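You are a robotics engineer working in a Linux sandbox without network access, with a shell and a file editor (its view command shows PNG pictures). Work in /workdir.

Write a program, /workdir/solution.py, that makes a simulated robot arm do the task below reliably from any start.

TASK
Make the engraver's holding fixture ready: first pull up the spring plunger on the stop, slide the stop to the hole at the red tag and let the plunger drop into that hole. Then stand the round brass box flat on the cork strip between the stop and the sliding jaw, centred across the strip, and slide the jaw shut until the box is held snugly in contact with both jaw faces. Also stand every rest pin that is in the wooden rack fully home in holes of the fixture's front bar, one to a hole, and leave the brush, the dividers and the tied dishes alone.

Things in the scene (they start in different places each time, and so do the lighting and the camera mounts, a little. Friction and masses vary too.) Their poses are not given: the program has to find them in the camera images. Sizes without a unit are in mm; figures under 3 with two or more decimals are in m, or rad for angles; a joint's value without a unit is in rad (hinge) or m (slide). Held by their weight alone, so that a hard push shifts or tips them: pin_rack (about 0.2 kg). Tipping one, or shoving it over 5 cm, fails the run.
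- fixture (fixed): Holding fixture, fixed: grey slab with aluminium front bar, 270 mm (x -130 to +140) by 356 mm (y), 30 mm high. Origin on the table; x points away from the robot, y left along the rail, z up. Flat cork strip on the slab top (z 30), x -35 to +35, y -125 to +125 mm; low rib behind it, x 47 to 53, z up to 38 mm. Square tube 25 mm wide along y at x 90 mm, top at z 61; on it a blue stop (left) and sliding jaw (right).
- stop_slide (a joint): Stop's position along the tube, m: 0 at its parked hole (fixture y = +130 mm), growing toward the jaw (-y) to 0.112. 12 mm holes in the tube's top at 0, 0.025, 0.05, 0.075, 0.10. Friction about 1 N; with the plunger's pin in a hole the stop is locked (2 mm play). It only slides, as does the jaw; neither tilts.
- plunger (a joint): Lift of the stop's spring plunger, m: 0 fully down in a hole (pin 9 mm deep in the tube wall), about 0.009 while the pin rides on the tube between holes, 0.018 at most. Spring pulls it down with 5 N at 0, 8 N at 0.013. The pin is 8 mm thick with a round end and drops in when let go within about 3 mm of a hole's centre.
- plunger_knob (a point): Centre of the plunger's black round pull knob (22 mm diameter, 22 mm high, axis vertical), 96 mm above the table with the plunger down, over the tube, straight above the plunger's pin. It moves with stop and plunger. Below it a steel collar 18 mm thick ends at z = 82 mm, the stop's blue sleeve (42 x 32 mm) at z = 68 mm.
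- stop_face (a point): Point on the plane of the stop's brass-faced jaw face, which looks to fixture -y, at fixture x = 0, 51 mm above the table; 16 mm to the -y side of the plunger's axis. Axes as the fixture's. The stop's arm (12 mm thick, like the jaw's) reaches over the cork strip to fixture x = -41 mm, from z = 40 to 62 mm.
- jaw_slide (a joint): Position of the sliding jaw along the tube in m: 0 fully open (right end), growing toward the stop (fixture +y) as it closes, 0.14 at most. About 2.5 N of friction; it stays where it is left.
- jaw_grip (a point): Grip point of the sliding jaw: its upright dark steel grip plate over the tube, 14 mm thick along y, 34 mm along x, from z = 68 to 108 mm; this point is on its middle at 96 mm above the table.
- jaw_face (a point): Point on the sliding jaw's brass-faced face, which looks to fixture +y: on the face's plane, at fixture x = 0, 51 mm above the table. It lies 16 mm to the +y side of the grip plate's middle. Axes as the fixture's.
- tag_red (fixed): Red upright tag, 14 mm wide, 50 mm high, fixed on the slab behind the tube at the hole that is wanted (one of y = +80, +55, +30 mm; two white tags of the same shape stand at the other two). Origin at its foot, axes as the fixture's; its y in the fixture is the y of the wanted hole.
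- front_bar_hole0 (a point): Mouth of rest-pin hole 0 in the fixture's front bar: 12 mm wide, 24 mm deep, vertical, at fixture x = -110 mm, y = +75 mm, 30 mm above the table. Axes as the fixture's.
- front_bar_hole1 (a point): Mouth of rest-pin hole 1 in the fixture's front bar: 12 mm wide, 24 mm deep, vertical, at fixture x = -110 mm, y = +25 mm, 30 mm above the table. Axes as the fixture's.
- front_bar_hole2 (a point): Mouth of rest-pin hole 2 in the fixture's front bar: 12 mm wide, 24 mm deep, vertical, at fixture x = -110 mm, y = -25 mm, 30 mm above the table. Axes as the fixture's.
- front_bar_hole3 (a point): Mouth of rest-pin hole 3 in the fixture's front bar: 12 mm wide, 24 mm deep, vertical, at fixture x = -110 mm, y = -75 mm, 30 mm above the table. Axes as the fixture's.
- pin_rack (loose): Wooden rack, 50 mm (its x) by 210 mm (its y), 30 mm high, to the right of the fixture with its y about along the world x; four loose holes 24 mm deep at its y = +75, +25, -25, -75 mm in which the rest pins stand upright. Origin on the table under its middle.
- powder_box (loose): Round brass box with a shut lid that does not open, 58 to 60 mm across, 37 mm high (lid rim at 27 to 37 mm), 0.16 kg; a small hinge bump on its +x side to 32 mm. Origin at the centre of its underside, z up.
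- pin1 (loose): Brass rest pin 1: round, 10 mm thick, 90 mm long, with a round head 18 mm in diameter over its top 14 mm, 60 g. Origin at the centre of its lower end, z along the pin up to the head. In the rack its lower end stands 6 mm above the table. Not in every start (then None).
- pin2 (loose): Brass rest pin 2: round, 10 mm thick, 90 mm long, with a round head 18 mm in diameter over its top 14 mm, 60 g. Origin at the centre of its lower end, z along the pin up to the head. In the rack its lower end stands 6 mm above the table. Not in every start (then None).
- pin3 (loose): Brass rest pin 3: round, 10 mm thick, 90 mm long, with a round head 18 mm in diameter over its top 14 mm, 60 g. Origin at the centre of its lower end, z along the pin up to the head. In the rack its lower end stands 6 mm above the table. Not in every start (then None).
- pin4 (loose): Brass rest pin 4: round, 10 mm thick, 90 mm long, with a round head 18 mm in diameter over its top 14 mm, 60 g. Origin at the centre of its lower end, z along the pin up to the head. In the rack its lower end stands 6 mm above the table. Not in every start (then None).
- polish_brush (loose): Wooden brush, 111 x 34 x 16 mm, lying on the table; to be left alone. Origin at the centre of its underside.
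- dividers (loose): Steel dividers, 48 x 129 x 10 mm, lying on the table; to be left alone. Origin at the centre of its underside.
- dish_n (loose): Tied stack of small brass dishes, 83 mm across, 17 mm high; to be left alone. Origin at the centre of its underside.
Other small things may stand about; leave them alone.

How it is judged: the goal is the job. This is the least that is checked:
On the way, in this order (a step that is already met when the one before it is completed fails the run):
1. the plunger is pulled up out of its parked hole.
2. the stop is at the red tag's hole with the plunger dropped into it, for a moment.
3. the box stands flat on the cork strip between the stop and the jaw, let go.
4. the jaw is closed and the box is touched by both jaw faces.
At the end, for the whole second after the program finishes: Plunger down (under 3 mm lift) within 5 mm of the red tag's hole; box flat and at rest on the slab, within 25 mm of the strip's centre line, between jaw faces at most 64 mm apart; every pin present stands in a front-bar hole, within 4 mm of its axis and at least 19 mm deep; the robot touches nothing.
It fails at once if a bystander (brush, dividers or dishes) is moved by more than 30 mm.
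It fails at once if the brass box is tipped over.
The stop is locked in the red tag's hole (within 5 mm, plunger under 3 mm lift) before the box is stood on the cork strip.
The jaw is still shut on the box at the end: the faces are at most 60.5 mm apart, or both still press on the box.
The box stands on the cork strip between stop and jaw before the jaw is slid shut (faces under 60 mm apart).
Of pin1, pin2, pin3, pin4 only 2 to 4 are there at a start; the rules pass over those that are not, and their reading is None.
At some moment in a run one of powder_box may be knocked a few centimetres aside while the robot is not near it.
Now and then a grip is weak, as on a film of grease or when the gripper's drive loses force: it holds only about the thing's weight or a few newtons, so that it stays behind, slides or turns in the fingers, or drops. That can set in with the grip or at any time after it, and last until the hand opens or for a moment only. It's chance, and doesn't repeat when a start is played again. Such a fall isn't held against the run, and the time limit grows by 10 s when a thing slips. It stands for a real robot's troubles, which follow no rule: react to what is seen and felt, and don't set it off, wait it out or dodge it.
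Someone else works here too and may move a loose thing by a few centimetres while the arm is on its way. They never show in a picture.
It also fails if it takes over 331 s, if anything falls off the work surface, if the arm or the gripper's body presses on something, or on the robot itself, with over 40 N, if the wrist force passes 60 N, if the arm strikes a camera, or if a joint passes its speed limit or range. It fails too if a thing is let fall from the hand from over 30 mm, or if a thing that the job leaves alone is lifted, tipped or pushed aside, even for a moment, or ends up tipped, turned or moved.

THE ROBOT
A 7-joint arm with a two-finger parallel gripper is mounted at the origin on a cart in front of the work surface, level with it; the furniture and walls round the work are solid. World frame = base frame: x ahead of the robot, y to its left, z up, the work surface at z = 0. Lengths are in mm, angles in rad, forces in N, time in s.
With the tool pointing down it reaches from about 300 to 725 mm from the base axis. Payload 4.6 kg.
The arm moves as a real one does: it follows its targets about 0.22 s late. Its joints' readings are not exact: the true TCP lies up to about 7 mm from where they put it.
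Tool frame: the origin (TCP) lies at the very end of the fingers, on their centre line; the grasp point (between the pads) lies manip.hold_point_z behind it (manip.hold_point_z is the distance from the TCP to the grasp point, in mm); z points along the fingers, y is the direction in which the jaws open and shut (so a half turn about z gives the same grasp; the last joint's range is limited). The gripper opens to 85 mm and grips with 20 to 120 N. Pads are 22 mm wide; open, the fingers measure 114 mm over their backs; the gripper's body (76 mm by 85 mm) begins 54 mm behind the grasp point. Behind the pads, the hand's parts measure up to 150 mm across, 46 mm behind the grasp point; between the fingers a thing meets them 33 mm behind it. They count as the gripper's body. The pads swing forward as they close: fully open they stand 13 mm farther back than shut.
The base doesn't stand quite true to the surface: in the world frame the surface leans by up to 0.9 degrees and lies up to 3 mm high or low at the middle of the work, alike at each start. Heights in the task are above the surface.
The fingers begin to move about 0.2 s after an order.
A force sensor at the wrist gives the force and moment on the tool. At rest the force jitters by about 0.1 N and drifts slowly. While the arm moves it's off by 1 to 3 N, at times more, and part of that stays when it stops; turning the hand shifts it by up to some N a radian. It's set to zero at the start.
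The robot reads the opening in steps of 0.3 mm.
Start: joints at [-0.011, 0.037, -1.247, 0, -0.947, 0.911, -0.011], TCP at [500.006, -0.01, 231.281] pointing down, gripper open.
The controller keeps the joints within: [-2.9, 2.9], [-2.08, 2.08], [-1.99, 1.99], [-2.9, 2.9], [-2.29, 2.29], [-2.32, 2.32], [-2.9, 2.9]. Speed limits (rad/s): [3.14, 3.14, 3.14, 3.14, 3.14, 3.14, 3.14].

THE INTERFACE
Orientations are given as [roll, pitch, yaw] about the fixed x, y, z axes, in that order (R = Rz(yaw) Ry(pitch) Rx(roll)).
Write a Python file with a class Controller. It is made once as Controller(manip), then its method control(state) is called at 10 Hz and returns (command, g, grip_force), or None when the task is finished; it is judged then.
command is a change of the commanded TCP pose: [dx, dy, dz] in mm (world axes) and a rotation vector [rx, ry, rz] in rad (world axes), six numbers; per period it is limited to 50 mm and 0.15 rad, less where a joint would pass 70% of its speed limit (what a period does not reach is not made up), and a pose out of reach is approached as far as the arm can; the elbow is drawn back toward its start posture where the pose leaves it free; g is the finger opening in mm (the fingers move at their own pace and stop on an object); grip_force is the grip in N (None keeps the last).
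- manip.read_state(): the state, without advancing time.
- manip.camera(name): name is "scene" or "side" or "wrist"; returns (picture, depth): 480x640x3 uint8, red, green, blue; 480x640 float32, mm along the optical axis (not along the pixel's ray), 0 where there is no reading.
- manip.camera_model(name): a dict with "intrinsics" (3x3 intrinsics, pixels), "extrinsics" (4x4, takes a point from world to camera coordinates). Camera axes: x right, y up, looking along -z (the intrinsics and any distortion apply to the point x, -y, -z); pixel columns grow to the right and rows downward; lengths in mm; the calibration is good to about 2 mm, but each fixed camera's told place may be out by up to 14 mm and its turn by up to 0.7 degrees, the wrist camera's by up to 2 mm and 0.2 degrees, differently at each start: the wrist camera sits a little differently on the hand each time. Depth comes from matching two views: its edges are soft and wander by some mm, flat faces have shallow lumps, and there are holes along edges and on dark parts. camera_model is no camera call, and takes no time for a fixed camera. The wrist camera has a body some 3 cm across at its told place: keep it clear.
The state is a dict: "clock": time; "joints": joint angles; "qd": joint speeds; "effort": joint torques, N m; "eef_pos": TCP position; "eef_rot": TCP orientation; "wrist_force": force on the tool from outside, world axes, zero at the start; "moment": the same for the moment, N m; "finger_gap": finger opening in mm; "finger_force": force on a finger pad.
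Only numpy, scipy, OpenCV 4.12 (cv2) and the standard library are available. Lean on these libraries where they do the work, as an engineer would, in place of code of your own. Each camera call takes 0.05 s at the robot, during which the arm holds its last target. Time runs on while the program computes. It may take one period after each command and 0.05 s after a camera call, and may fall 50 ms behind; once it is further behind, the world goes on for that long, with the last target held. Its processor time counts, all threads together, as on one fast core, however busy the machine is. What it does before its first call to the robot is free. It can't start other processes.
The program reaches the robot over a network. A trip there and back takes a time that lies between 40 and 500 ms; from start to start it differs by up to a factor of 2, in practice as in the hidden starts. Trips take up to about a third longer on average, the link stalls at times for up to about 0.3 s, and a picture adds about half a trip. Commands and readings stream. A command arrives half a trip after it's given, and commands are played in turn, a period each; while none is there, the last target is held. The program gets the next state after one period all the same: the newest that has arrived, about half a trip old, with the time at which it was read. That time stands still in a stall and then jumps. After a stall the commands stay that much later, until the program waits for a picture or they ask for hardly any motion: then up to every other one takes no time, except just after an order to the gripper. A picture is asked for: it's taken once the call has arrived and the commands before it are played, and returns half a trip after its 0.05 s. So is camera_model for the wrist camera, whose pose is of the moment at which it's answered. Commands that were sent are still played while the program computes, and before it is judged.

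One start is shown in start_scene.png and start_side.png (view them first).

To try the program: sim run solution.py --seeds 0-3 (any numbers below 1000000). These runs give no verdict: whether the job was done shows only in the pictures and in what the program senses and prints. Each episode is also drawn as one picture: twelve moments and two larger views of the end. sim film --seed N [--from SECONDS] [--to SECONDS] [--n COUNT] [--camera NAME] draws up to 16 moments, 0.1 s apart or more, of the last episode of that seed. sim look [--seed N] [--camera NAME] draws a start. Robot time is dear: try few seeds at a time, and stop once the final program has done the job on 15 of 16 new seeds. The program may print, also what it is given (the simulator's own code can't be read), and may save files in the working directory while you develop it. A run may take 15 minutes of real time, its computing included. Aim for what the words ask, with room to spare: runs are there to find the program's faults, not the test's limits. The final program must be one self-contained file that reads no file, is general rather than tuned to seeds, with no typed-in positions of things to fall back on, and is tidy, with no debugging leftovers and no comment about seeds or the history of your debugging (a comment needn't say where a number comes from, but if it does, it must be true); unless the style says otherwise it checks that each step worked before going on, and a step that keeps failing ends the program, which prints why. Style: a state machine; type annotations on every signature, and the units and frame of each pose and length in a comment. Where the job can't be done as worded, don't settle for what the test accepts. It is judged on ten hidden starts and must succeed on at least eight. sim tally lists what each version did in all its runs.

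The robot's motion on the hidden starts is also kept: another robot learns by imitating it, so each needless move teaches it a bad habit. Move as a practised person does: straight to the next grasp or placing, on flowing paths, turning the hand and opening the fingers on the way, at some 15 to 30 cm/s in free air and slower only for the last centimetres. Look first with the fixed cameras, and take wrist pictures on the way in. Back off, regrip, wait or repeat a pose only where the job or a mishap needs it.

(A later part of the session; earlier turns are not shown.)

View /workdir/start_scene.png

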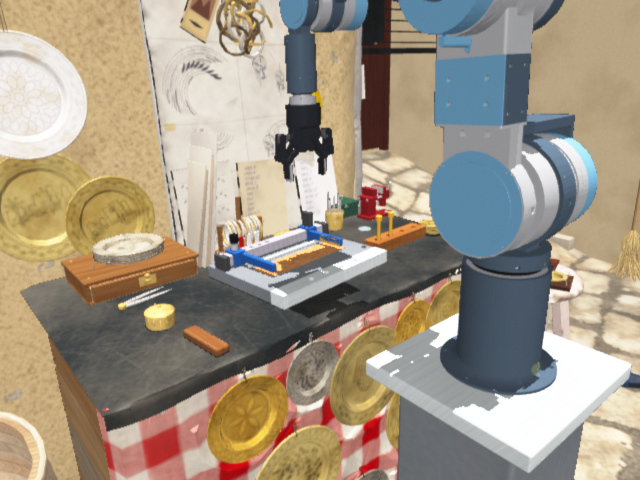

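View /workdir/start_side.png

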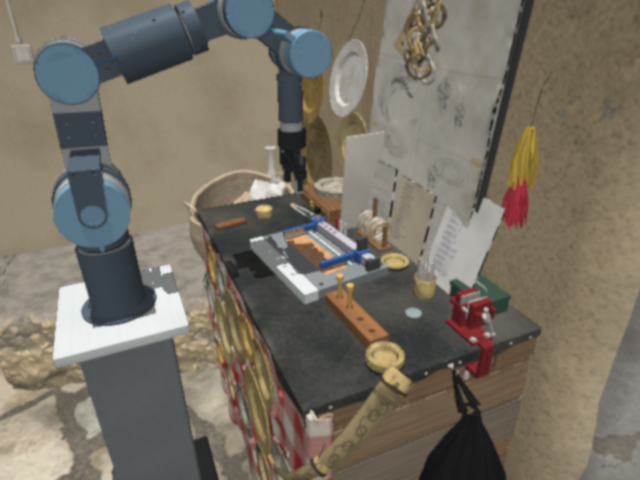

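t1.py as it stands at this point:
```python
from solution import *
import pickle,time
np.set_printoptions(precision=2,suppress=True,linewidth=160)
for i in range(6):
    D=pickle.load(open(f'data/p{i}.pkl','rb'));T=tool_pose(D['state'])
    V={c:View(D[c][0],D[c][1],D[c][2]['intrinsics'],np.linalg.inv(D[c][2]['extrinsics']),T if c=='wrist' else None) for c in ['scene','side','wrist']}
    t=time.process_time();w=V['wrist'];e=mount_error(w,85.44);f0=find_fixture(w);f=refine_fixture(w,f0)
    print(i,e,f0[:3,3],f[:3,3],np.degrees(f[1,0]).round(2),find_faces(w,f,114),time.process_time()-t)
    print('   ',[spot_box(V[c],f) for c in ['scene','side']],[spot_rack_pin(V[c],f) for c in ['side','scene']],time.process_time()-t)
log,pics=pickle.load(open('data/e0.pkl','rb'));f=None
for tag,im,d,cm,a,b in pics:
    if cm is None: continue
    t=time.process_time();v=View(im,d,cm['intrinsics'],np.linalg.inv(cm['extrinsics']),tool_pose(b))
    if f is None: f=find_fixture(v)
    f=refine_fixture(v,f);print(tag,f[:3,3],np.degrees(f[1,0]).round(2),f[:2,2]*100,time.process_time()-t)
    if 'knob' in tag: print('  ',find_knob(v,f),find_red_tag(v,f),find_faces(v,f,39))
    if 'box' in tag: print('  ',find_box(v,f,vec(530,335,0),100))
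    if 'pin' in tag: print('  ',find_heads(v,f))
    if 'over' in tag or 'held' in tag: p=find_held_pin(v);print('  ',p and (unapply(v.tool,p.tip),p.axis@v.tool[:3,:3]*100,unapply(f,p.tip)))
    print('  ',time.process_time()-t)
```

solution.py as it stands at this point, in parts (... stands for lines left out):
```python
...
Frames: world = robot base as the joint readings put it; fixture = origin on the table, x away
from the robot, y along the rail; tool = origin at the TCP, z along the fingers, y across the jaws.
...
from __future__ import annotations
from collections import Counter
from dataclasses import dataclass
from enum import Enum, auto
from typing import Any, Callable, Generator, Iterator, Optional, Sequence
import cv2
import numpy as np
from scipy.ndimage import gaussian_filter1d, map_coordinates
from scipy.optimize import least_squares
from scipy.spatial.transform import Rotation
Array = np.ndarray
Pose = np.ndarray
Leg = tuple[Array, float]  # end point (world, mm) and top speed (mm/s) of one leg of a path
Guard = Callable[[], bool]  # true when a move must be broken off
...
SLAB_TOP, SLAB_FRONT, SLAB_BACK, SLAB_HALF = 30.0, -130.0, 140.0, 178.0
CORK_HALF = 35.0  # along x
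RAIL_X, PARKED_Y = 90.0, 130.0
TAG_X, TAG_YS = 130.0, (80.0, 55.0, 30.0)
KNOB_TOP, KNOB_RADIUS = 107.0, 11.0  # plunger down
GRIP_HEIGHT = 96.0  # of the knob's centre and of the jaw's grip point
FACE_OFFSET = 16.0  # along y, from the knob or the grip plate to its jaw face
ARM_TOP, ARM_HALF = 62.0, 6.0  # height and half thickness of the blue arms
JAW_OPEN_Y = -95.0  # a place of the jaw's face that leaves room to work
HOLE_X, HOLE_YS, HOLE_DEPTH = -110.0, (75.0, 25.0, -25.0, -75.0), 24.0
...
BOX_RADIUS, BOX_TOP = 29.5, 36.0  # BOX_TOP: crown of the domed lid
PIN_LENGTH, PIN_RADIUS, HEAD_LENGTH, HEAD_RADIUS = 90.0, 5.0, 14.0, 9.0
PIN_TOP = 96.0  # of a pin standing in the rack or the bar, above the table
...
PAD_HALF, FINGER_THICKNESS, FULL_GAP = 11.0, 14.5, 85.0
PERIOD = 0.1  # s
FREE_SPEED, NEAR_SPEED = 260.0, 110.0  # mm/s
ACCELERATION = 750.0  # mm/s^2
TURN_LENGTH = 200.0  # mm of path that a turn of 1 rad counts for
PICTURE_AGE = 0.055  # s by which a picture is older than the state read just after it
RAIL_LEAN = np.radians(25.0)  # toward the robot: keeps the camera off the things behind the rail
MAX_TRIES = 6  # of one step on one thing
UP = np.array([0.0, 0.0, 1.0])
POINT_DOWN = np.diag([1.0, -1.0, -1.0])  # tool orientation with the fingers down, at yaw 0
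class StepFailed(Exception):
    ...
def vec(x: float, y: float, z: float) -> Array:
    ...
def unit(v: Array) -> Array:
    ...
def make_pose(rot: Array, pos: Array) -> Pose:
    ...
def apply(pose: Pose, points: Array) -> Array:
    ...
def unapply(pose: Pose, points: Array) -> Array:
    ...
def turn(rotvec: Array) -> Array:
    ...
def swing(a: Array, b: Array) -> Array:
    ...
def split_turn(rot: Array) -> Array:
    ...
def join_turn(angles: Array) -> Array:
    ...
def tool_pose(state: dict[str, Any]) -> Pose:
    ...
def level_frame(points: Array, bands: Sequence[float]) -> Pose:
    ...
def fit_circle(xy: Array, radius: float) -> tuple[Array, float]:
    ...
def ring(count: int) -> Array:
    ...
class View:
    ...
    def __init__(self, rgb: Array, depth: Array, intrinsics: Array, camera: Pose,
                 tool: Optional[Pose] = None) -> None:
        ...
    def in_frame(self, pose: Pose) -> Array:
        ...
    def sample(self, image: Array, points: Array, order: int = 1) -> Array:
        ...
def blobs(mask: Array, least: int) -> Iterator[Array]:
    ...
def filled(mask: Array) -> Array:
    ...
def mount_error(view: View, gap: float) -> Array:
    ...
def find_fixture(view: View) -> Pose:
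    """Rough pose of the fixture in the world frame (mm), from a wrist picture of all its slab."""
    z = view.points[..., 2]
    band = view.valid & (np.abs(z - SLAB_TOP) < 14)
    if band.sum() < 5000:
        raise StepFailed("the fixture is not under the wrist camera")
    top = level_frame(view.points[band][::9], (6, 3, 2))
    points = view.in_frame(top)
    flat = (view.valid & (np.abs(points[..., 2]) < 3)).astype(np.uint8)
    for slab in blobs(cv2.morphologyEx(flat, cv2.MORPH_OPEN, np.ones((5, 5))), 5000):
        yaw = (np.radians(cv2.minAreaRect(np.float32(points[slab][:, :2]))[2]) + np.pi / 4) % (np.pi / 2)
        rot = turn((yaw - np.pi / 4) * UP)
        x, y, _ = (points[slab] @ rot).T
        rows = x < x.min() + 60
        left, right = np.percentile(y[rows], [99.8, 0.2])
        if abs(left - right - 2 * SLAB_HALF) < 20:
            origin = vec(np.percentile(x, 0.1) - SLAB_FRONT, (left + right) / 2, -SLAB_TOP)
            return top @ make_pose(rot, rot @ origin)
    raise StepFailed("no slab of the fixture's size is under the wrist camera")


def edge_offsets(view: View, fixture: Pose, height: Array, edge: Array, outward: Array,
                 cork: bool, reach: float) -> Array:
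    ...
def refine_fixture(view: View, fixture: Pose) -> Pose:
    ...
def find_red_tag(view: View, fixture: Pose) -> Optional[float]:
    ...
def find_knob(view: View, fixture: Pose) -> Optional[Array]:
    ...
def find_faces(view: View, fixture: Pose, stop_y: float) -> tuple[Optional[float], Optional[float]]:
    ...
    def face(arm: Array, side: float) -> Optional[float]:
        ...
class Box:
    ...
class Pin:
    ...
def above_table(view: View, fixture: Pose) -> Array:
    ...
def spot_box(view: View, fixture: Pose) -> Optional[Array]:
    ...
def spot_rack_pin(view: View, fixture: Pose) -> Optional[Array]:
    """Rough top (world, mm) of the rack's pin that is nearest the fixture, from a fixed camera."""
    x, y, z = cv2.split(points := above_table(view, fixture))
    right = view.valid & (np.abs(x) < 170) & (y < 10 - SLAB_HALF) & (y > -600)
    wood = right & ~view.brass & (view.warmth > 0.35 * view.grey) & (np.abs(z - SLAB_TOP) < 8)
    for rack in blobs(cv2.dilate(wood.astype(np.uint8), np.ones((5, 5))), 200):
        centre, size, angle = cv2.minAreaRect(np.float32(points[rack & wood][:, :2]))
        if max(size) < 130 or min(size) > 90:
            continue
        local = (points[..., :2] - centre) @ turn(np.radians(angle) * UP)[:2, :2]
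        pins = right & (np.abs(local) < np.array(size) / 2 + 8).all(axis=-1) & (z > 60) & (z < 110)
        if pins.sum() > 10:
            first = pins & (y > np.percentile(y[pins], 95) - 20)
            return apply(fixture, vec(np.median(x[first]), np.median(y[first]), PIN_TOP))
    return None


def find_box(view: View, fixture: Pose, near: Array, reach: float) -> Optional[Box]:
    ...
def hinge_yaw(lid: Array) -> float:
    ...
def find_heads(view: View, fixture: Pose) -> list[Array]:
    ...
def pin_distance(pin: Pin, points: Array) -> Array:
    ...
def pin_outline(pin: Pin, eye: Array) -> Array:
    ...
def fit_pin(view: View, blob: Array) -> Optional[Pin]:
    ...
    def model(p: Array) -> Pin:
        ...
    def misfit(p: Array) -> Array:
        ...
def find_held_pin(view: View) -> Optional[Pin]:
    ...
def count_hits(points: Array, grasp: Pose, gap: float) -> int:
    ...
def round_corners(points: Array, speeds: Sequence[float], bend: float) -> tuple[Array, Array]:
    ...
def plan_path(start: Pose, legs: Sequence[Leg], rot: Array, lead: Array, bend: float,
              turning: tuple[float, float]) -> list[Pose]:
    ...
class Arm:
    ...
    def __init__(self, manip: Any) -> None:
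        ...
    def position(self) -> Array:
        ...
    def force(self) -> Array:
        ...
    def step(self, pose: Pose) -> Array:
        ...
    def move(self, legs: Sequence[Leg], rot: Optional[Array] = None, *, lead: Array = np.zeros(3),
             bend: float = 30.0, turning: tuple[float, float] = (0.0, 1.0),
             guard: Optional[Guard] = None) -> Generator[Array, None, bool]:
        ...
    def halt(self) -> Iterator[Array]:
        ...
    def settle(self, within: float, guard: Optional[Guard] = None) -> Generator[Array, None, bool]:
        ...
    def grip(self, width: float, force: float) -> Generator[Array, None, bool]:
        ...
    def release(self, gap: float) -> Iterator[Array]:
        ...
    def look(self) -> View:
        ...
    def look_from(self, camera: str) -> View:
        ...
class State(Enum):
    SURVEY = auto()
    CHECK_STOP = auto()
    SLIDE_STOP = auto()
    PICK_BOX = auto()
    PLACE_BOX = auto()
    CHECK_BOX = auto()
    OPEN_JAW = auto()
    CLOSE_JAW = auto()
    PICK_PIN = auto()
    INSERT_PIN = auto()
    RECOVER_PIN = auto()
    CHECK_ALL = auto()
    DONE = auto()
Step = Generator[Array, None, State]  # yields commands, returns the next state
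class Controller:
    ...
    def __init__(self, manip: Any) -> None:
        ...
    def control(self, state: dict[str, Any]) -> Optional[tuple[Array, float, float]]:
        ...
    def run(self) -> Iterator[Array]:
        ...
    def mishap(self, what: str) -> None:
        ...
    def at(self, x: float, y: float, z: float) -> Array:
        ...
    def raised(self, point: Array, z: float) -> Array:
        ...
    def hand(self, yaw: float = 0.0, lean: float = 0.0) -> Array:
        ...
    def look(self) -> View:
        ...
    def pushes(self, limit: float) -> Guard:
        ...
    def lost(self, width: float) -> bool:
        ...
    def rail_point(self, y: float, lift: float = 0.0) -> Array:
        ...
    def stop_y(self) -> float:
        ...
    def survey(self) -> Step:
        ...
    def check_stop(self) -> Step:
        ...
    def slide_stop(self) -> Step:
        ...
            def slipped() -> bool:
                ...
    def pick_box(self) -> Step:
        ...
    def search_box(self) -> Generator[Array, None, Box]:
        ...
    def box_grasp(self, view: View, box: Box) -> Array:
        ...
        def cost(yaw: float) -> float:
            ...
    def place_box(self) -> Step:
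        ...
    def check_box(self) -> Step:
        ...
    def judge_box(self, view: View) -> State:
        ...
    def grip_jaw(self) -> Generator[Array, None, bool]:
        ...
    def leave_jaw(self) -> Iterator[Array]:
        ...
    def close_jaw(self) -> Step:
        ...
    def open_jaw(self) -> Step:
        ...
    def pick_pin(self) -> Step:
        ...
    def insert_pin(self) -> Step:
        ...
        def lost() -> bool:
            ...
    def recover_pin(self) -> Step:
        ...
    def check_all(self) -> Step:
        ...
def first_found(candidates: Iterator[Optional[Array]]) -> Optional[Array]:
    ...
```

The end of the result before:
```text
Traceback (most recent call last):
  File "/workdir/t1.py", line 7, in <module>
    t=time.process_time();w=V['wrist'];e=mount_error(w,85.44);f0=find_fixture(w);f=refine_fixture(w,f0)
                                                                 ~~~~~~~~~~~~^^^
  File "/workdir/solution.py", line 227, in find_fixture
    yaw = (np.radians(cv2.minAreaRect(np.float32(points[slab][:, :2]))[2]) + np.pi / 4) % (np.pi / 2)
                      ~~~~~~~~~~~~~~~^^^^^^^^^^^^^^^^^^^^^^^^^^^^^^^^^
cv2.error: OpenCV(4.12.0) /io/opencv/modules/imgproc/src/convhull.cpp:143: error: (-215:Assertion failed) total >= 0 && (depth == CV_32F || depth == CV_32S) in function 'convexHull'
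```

```bash
cd /workdir; python3 -c "
import cv2,numpy as np
p=np.random.rand(100,3).astype('f')
for a in (p[:,:2],p[:,:2].copy()):
    try: print(cv2.minAreaRect(a))
    except Exception as e: print(e)
q=cv2.transform(np.zeros((4,5,3),'f'),np.eye(4)[:3]);print(q.shape,q.dtype)
"
```

```text
OpenCV(4.12.0) /io/opencv/modules/imgproc/src/convhull.cpp:143: error: (-215:Assertion failed) total >= 0 && (depth == CV_32F || depth == CV_32S) in function 'convexHull'

((0.4977918267250061, 0.5028437972068787), (0.9760132431983948, 0.9838483333587646), 89.28536987304688)
(4, 5, 3) float32
```

```bash
cd /workdir; sed -i 's/np.float32(points\[slab\]\[:, :2\])/points[slab][:, :2].copy()/; s/np.float32(points\[rack & wood\]\[:, :2\])/points[rack \& wood][:, :2].copy()/' solution.py; python3 t1.py
```

```text
0 [-1.16 -0.3   0.  ] [559.53   8.91   4.39] [559.4    8.11   4.41] 1.81 (113.19981842041017, -99.62589920043945) 0.083815325
    [array([524.35, 339.24,   2.32]), array([529.81, 337.36,   2.41])] [array([ 510.69, -282.  ,  100.97]), None] 0.23289160800000008
1 [-1.51 -0.64  0.  ] [564.88 -15.91   4.35] [564.25 -16.33   4.34] 3.08 (112.50553939819336, -93.93502990722656) 0.07369241199999998
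    [array([494.95, 373.45,  -0.4 ]), array([515.42, 359.39,   0.09])] [array([ 520.82, -265.84,  101.85]), None] 0.19435824700000004
2 [ 0.18 -0.84  0.  ] [542.86  13.38   4.15] [542.53  12.48   4.16] 0.43 (113.09825149536132, -112.34757904052734) 0.07833045900000002
    [array([547.35, 390.21,   2.06]), array([562.92, 365.02,   2.45])] [array([ 509.06, -236.89,  101.08]), array([ 512.77, -246.75,  101.2 ])] 0.20130264199999992
3 [-0.62 -2.23  0.  ] [552.6  -15.73   5.51] [552.01 -16.37   5.52] -0.7 (113.1737124633789, -110.49659957885743) 0.07851841399999993
    [array([506.34, 371.81,   2.18]), array([ 462.21, -569.7 ,    7.8 ])] [array([ 560.18, -255.7 ,  103.27]), array([ 570.66, -265.8 ,  103.51])] 0.19902265600000013
4 [ 0.49 -0.78  0.  ] [541.81  37.74   2.5 ] [541.61  36.66   2.52] -1.01 (113.04937057495117, -98.53518951416015) 0.07825711199999974
    [array([526.08, 354.2 ,   0.15]), array([535.03, 331.63,   0.44])] [array([ 498.07, -299.31,  100.12]), None] 0.2028727130000001
5 [ 1.46 -0.37  0.  ] [543.54  32.33   3.72] [542.8   31.94   3.76] 5.96 (113.69996978759767, -103.44266479492188) 0.07842820900000014
    [array([507.87, 363.78,   0.6 ]), array([498.74, 335.13,   0.67])] [array([ 541.34, -238.62,  101.85]), array([ 568.08, -251.87,  102.4 ])] 0.22360379899999971
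start [559.39   8.1    4.39] 1.81 [-1.64  0.45] 0.06639113200000013
   0.06664514100000041
knob [559.54   8.46   3.44] 1.79 [-1.56  0.25] 0.03969370399999983
   [ 90.4  129.72 107.02] None (None, -99.38042266845703)
   0.05367874500000003
knob2 [558.69   7.76   3.92] 1.91 [-1.38  0.33] 0.03821698000000007
   [ 90.14  54.66 107.14] 30.0 (39.03189414978027, -99.55666290283203)
   0.05216812000000015
box [561.03   7.93   3.  ] 1.98 [-1.59  0.03] 0.03152881799999996
   Box(base=array([544.15, 346.05,   4.44]), tilt=0.010726152887384178, hinge_yaw=0.07853981633974483)
   0.05145470699999999
box2 [561.03   7.93   3.  ] 1.98 [-1.59  0.03] 0.012193686999999898
   Box(base=array([545.32, 342.44,   4.66]), tilt=0.02382259663832896, hinge_yaw=0.02617993877991494)
   0.04182848399999983
pins [555.03   7.48   3.08] 1.71 [-1.25  0.84] 0.07076894900000008
   [array([ -49.97, -313.82,   96.58]), array([ -56.59, -413.38,   96.78])]
   0.09755641000000015
pin [554.59   7.36   2.39] 1.8 [-1.13  1.19] 0.05876116499999995
   [array([ -50.2 , -313.8 ,   96.02]), array([ -56.91, -413.22,   95.92])]
   0.08599171899999991
held [554.59   7.37   3.2 ] 1.78 [-1.14  1.17] 0.03707391299999996
   (array([-0.91,  0.28, 70.31]), array([ -1.58,  -0.53, -99.99]), array([ -50.56, -313.75,   54.96]))
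   0.08344716900000027
over [558.02   7.62   5.03] 1.9 [-1.93  0.62] 0.04097251999999996
   (array([-1.37,  0.37, 70.41]), array([  -0.65,   -0.74, -100.  ]), array([-109.39,  -75.88,   49.23]))
   0.09983145700000007
over2 [557.97   7.67   5.  ] 1.93 [-1.94  0.61] 0.03985729399999993
   (array([-1.31,  0.32, 70.44]), array([ -0.98,  -0.59, -99.99]), array([-109.4 ,  -75.81,   35.35]))
   0.09724846099999995
```

```bash
cd /workdir; cat > devhead.py <<'E'

# ---- development logging
import pickle as _pk, glob as _gl, time as _tm
np.set_printoptions(precision=1,suppress=True,linewidth=160)
_Base=Controller
class Controller(_Base):
    def __init__(s,manip):
        s.log=[];s.pics=[];s.name='';s.marks=[]
        super().__init__(manip)
        ol=s.arm.look
        def look():
            v=ol();s.pics.append((s.name,s.arm.state['clock'],v.rgb,v.depth,v.intrinsics,v.camera,v.tool,s.fixture.copy()));return v
        s.arm.look=look
        for st in State:
            n=st.name.lower()
            if hasattr(s,n): setattr(s,n,s.wrap(n,getattr(s,n)))
    def wrap(s,n,f):
        def g():
            s.name=n;s.marks.append('%s@%.1f'%(n,s.arm.state['clock']));return f()
        return g
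    def hook(s,r): return r
    def control(s,st):
        try: r=super().control(st)
        except Exception:
            import traceback;print(traceback.format_exc());r=None
        s.log.append((s.name,st,s.arm.target.copy(),s.arm.gap,s.arm.force.copy()))
        if r is None:
            n=len(_gl.glob('data/r*.pkl'));print('r%d'%n,' '.join(s.marks));_pk.dump((s.log,s.pics),open('data/r%d.pkl'%n,'wb'))
            return None
        return s.hook(r)
E
cat > dev.sh <<'E'
cat solution.py devhead.py $2 > dev.py; sim run dev.py --seeds $1
E
sh dev.sh 0-1
```

```text
seed 0: ran (52.07 s, 0.72 s of it while the program computed)
  peaks (forces smoothed over 0.04 s; joint_speed as a share of its limit): {'wrist_N': 29.05, 'joint_speed': 0.37}
  printed:
    15.5 s: the box slipped out of the fingers
    30.4 s: the box does not stand flat on the middle of the cork by the stop
    34.4 s: the box does not stand flat on the middle of the cork by the stop
    38.5 s: the box does not stand flat on the middle of the cork by the stop
    42.7 s: the box does not stand flat on the middle of the cork by the stop
    46.8 s: the box does not stand flat on the middle of the cork by the stop
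    Gave up in CHECK_BOX: it keeps failing: the box does not stand flat on the middle of the cork by the stop
    r1 survey@0.1 check_stop@2.4 slide_stop@2.6 check_stop@8.4 pick_box@8.6 place_box@13.0 pick_box@16.0 place_box@19.4 check_box@22.9 close_jaw@23.1 check_box@30.1 open_jaw@30.4 check_box@34.2 open_jaw@34.4 check_box@38.3 open_jaw@38.5 check_box@42.4 open_jaw@42.7 check_box@46.6 open_jaw@46.8
seed 1: ran (46.57 s, 0.54 s of it while the program computed)
  peaks (forces smoothed over 0.04 s; joint_speed as a share of its limit): {'wrist_N': 30.04, 'joint_speed': 0.34}; upsets: ['powder_box knocked at 39.9 s']
  printed:
    25.4 s: the box does not stand flat on the middle of the cork by the stop
    29.7 s: the box does not stand flat on the middle of the cork by the stop
    34.0 s: the box does not stand flat on the middle of the cork by the stop
    44.7 s: the pin slipped out of the fingers
    Gave up in RECOVER_PIN: a pin has fallen
    r0 survey@0.1 check_stop@2.6 slide_stop@2.9 check_stop@7.9 pick_box@8.2 place_box@12.9 check_box@17.7 close_jaw@18.0 check_box@25.1 open_jaw@25.4 check_box@29.5 open_jaw@29.7 check_box@33.7 open_jaw@34.0 check_box@37.9 pick_pin@38.2 insert_pin@41.7 recover_pin@45.1
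seed 0 drawn, picture: /workdir/pics/film_9_0.png
seed 1 drawn, picture: /workdir/pics/film_9_1.png
2 run
```

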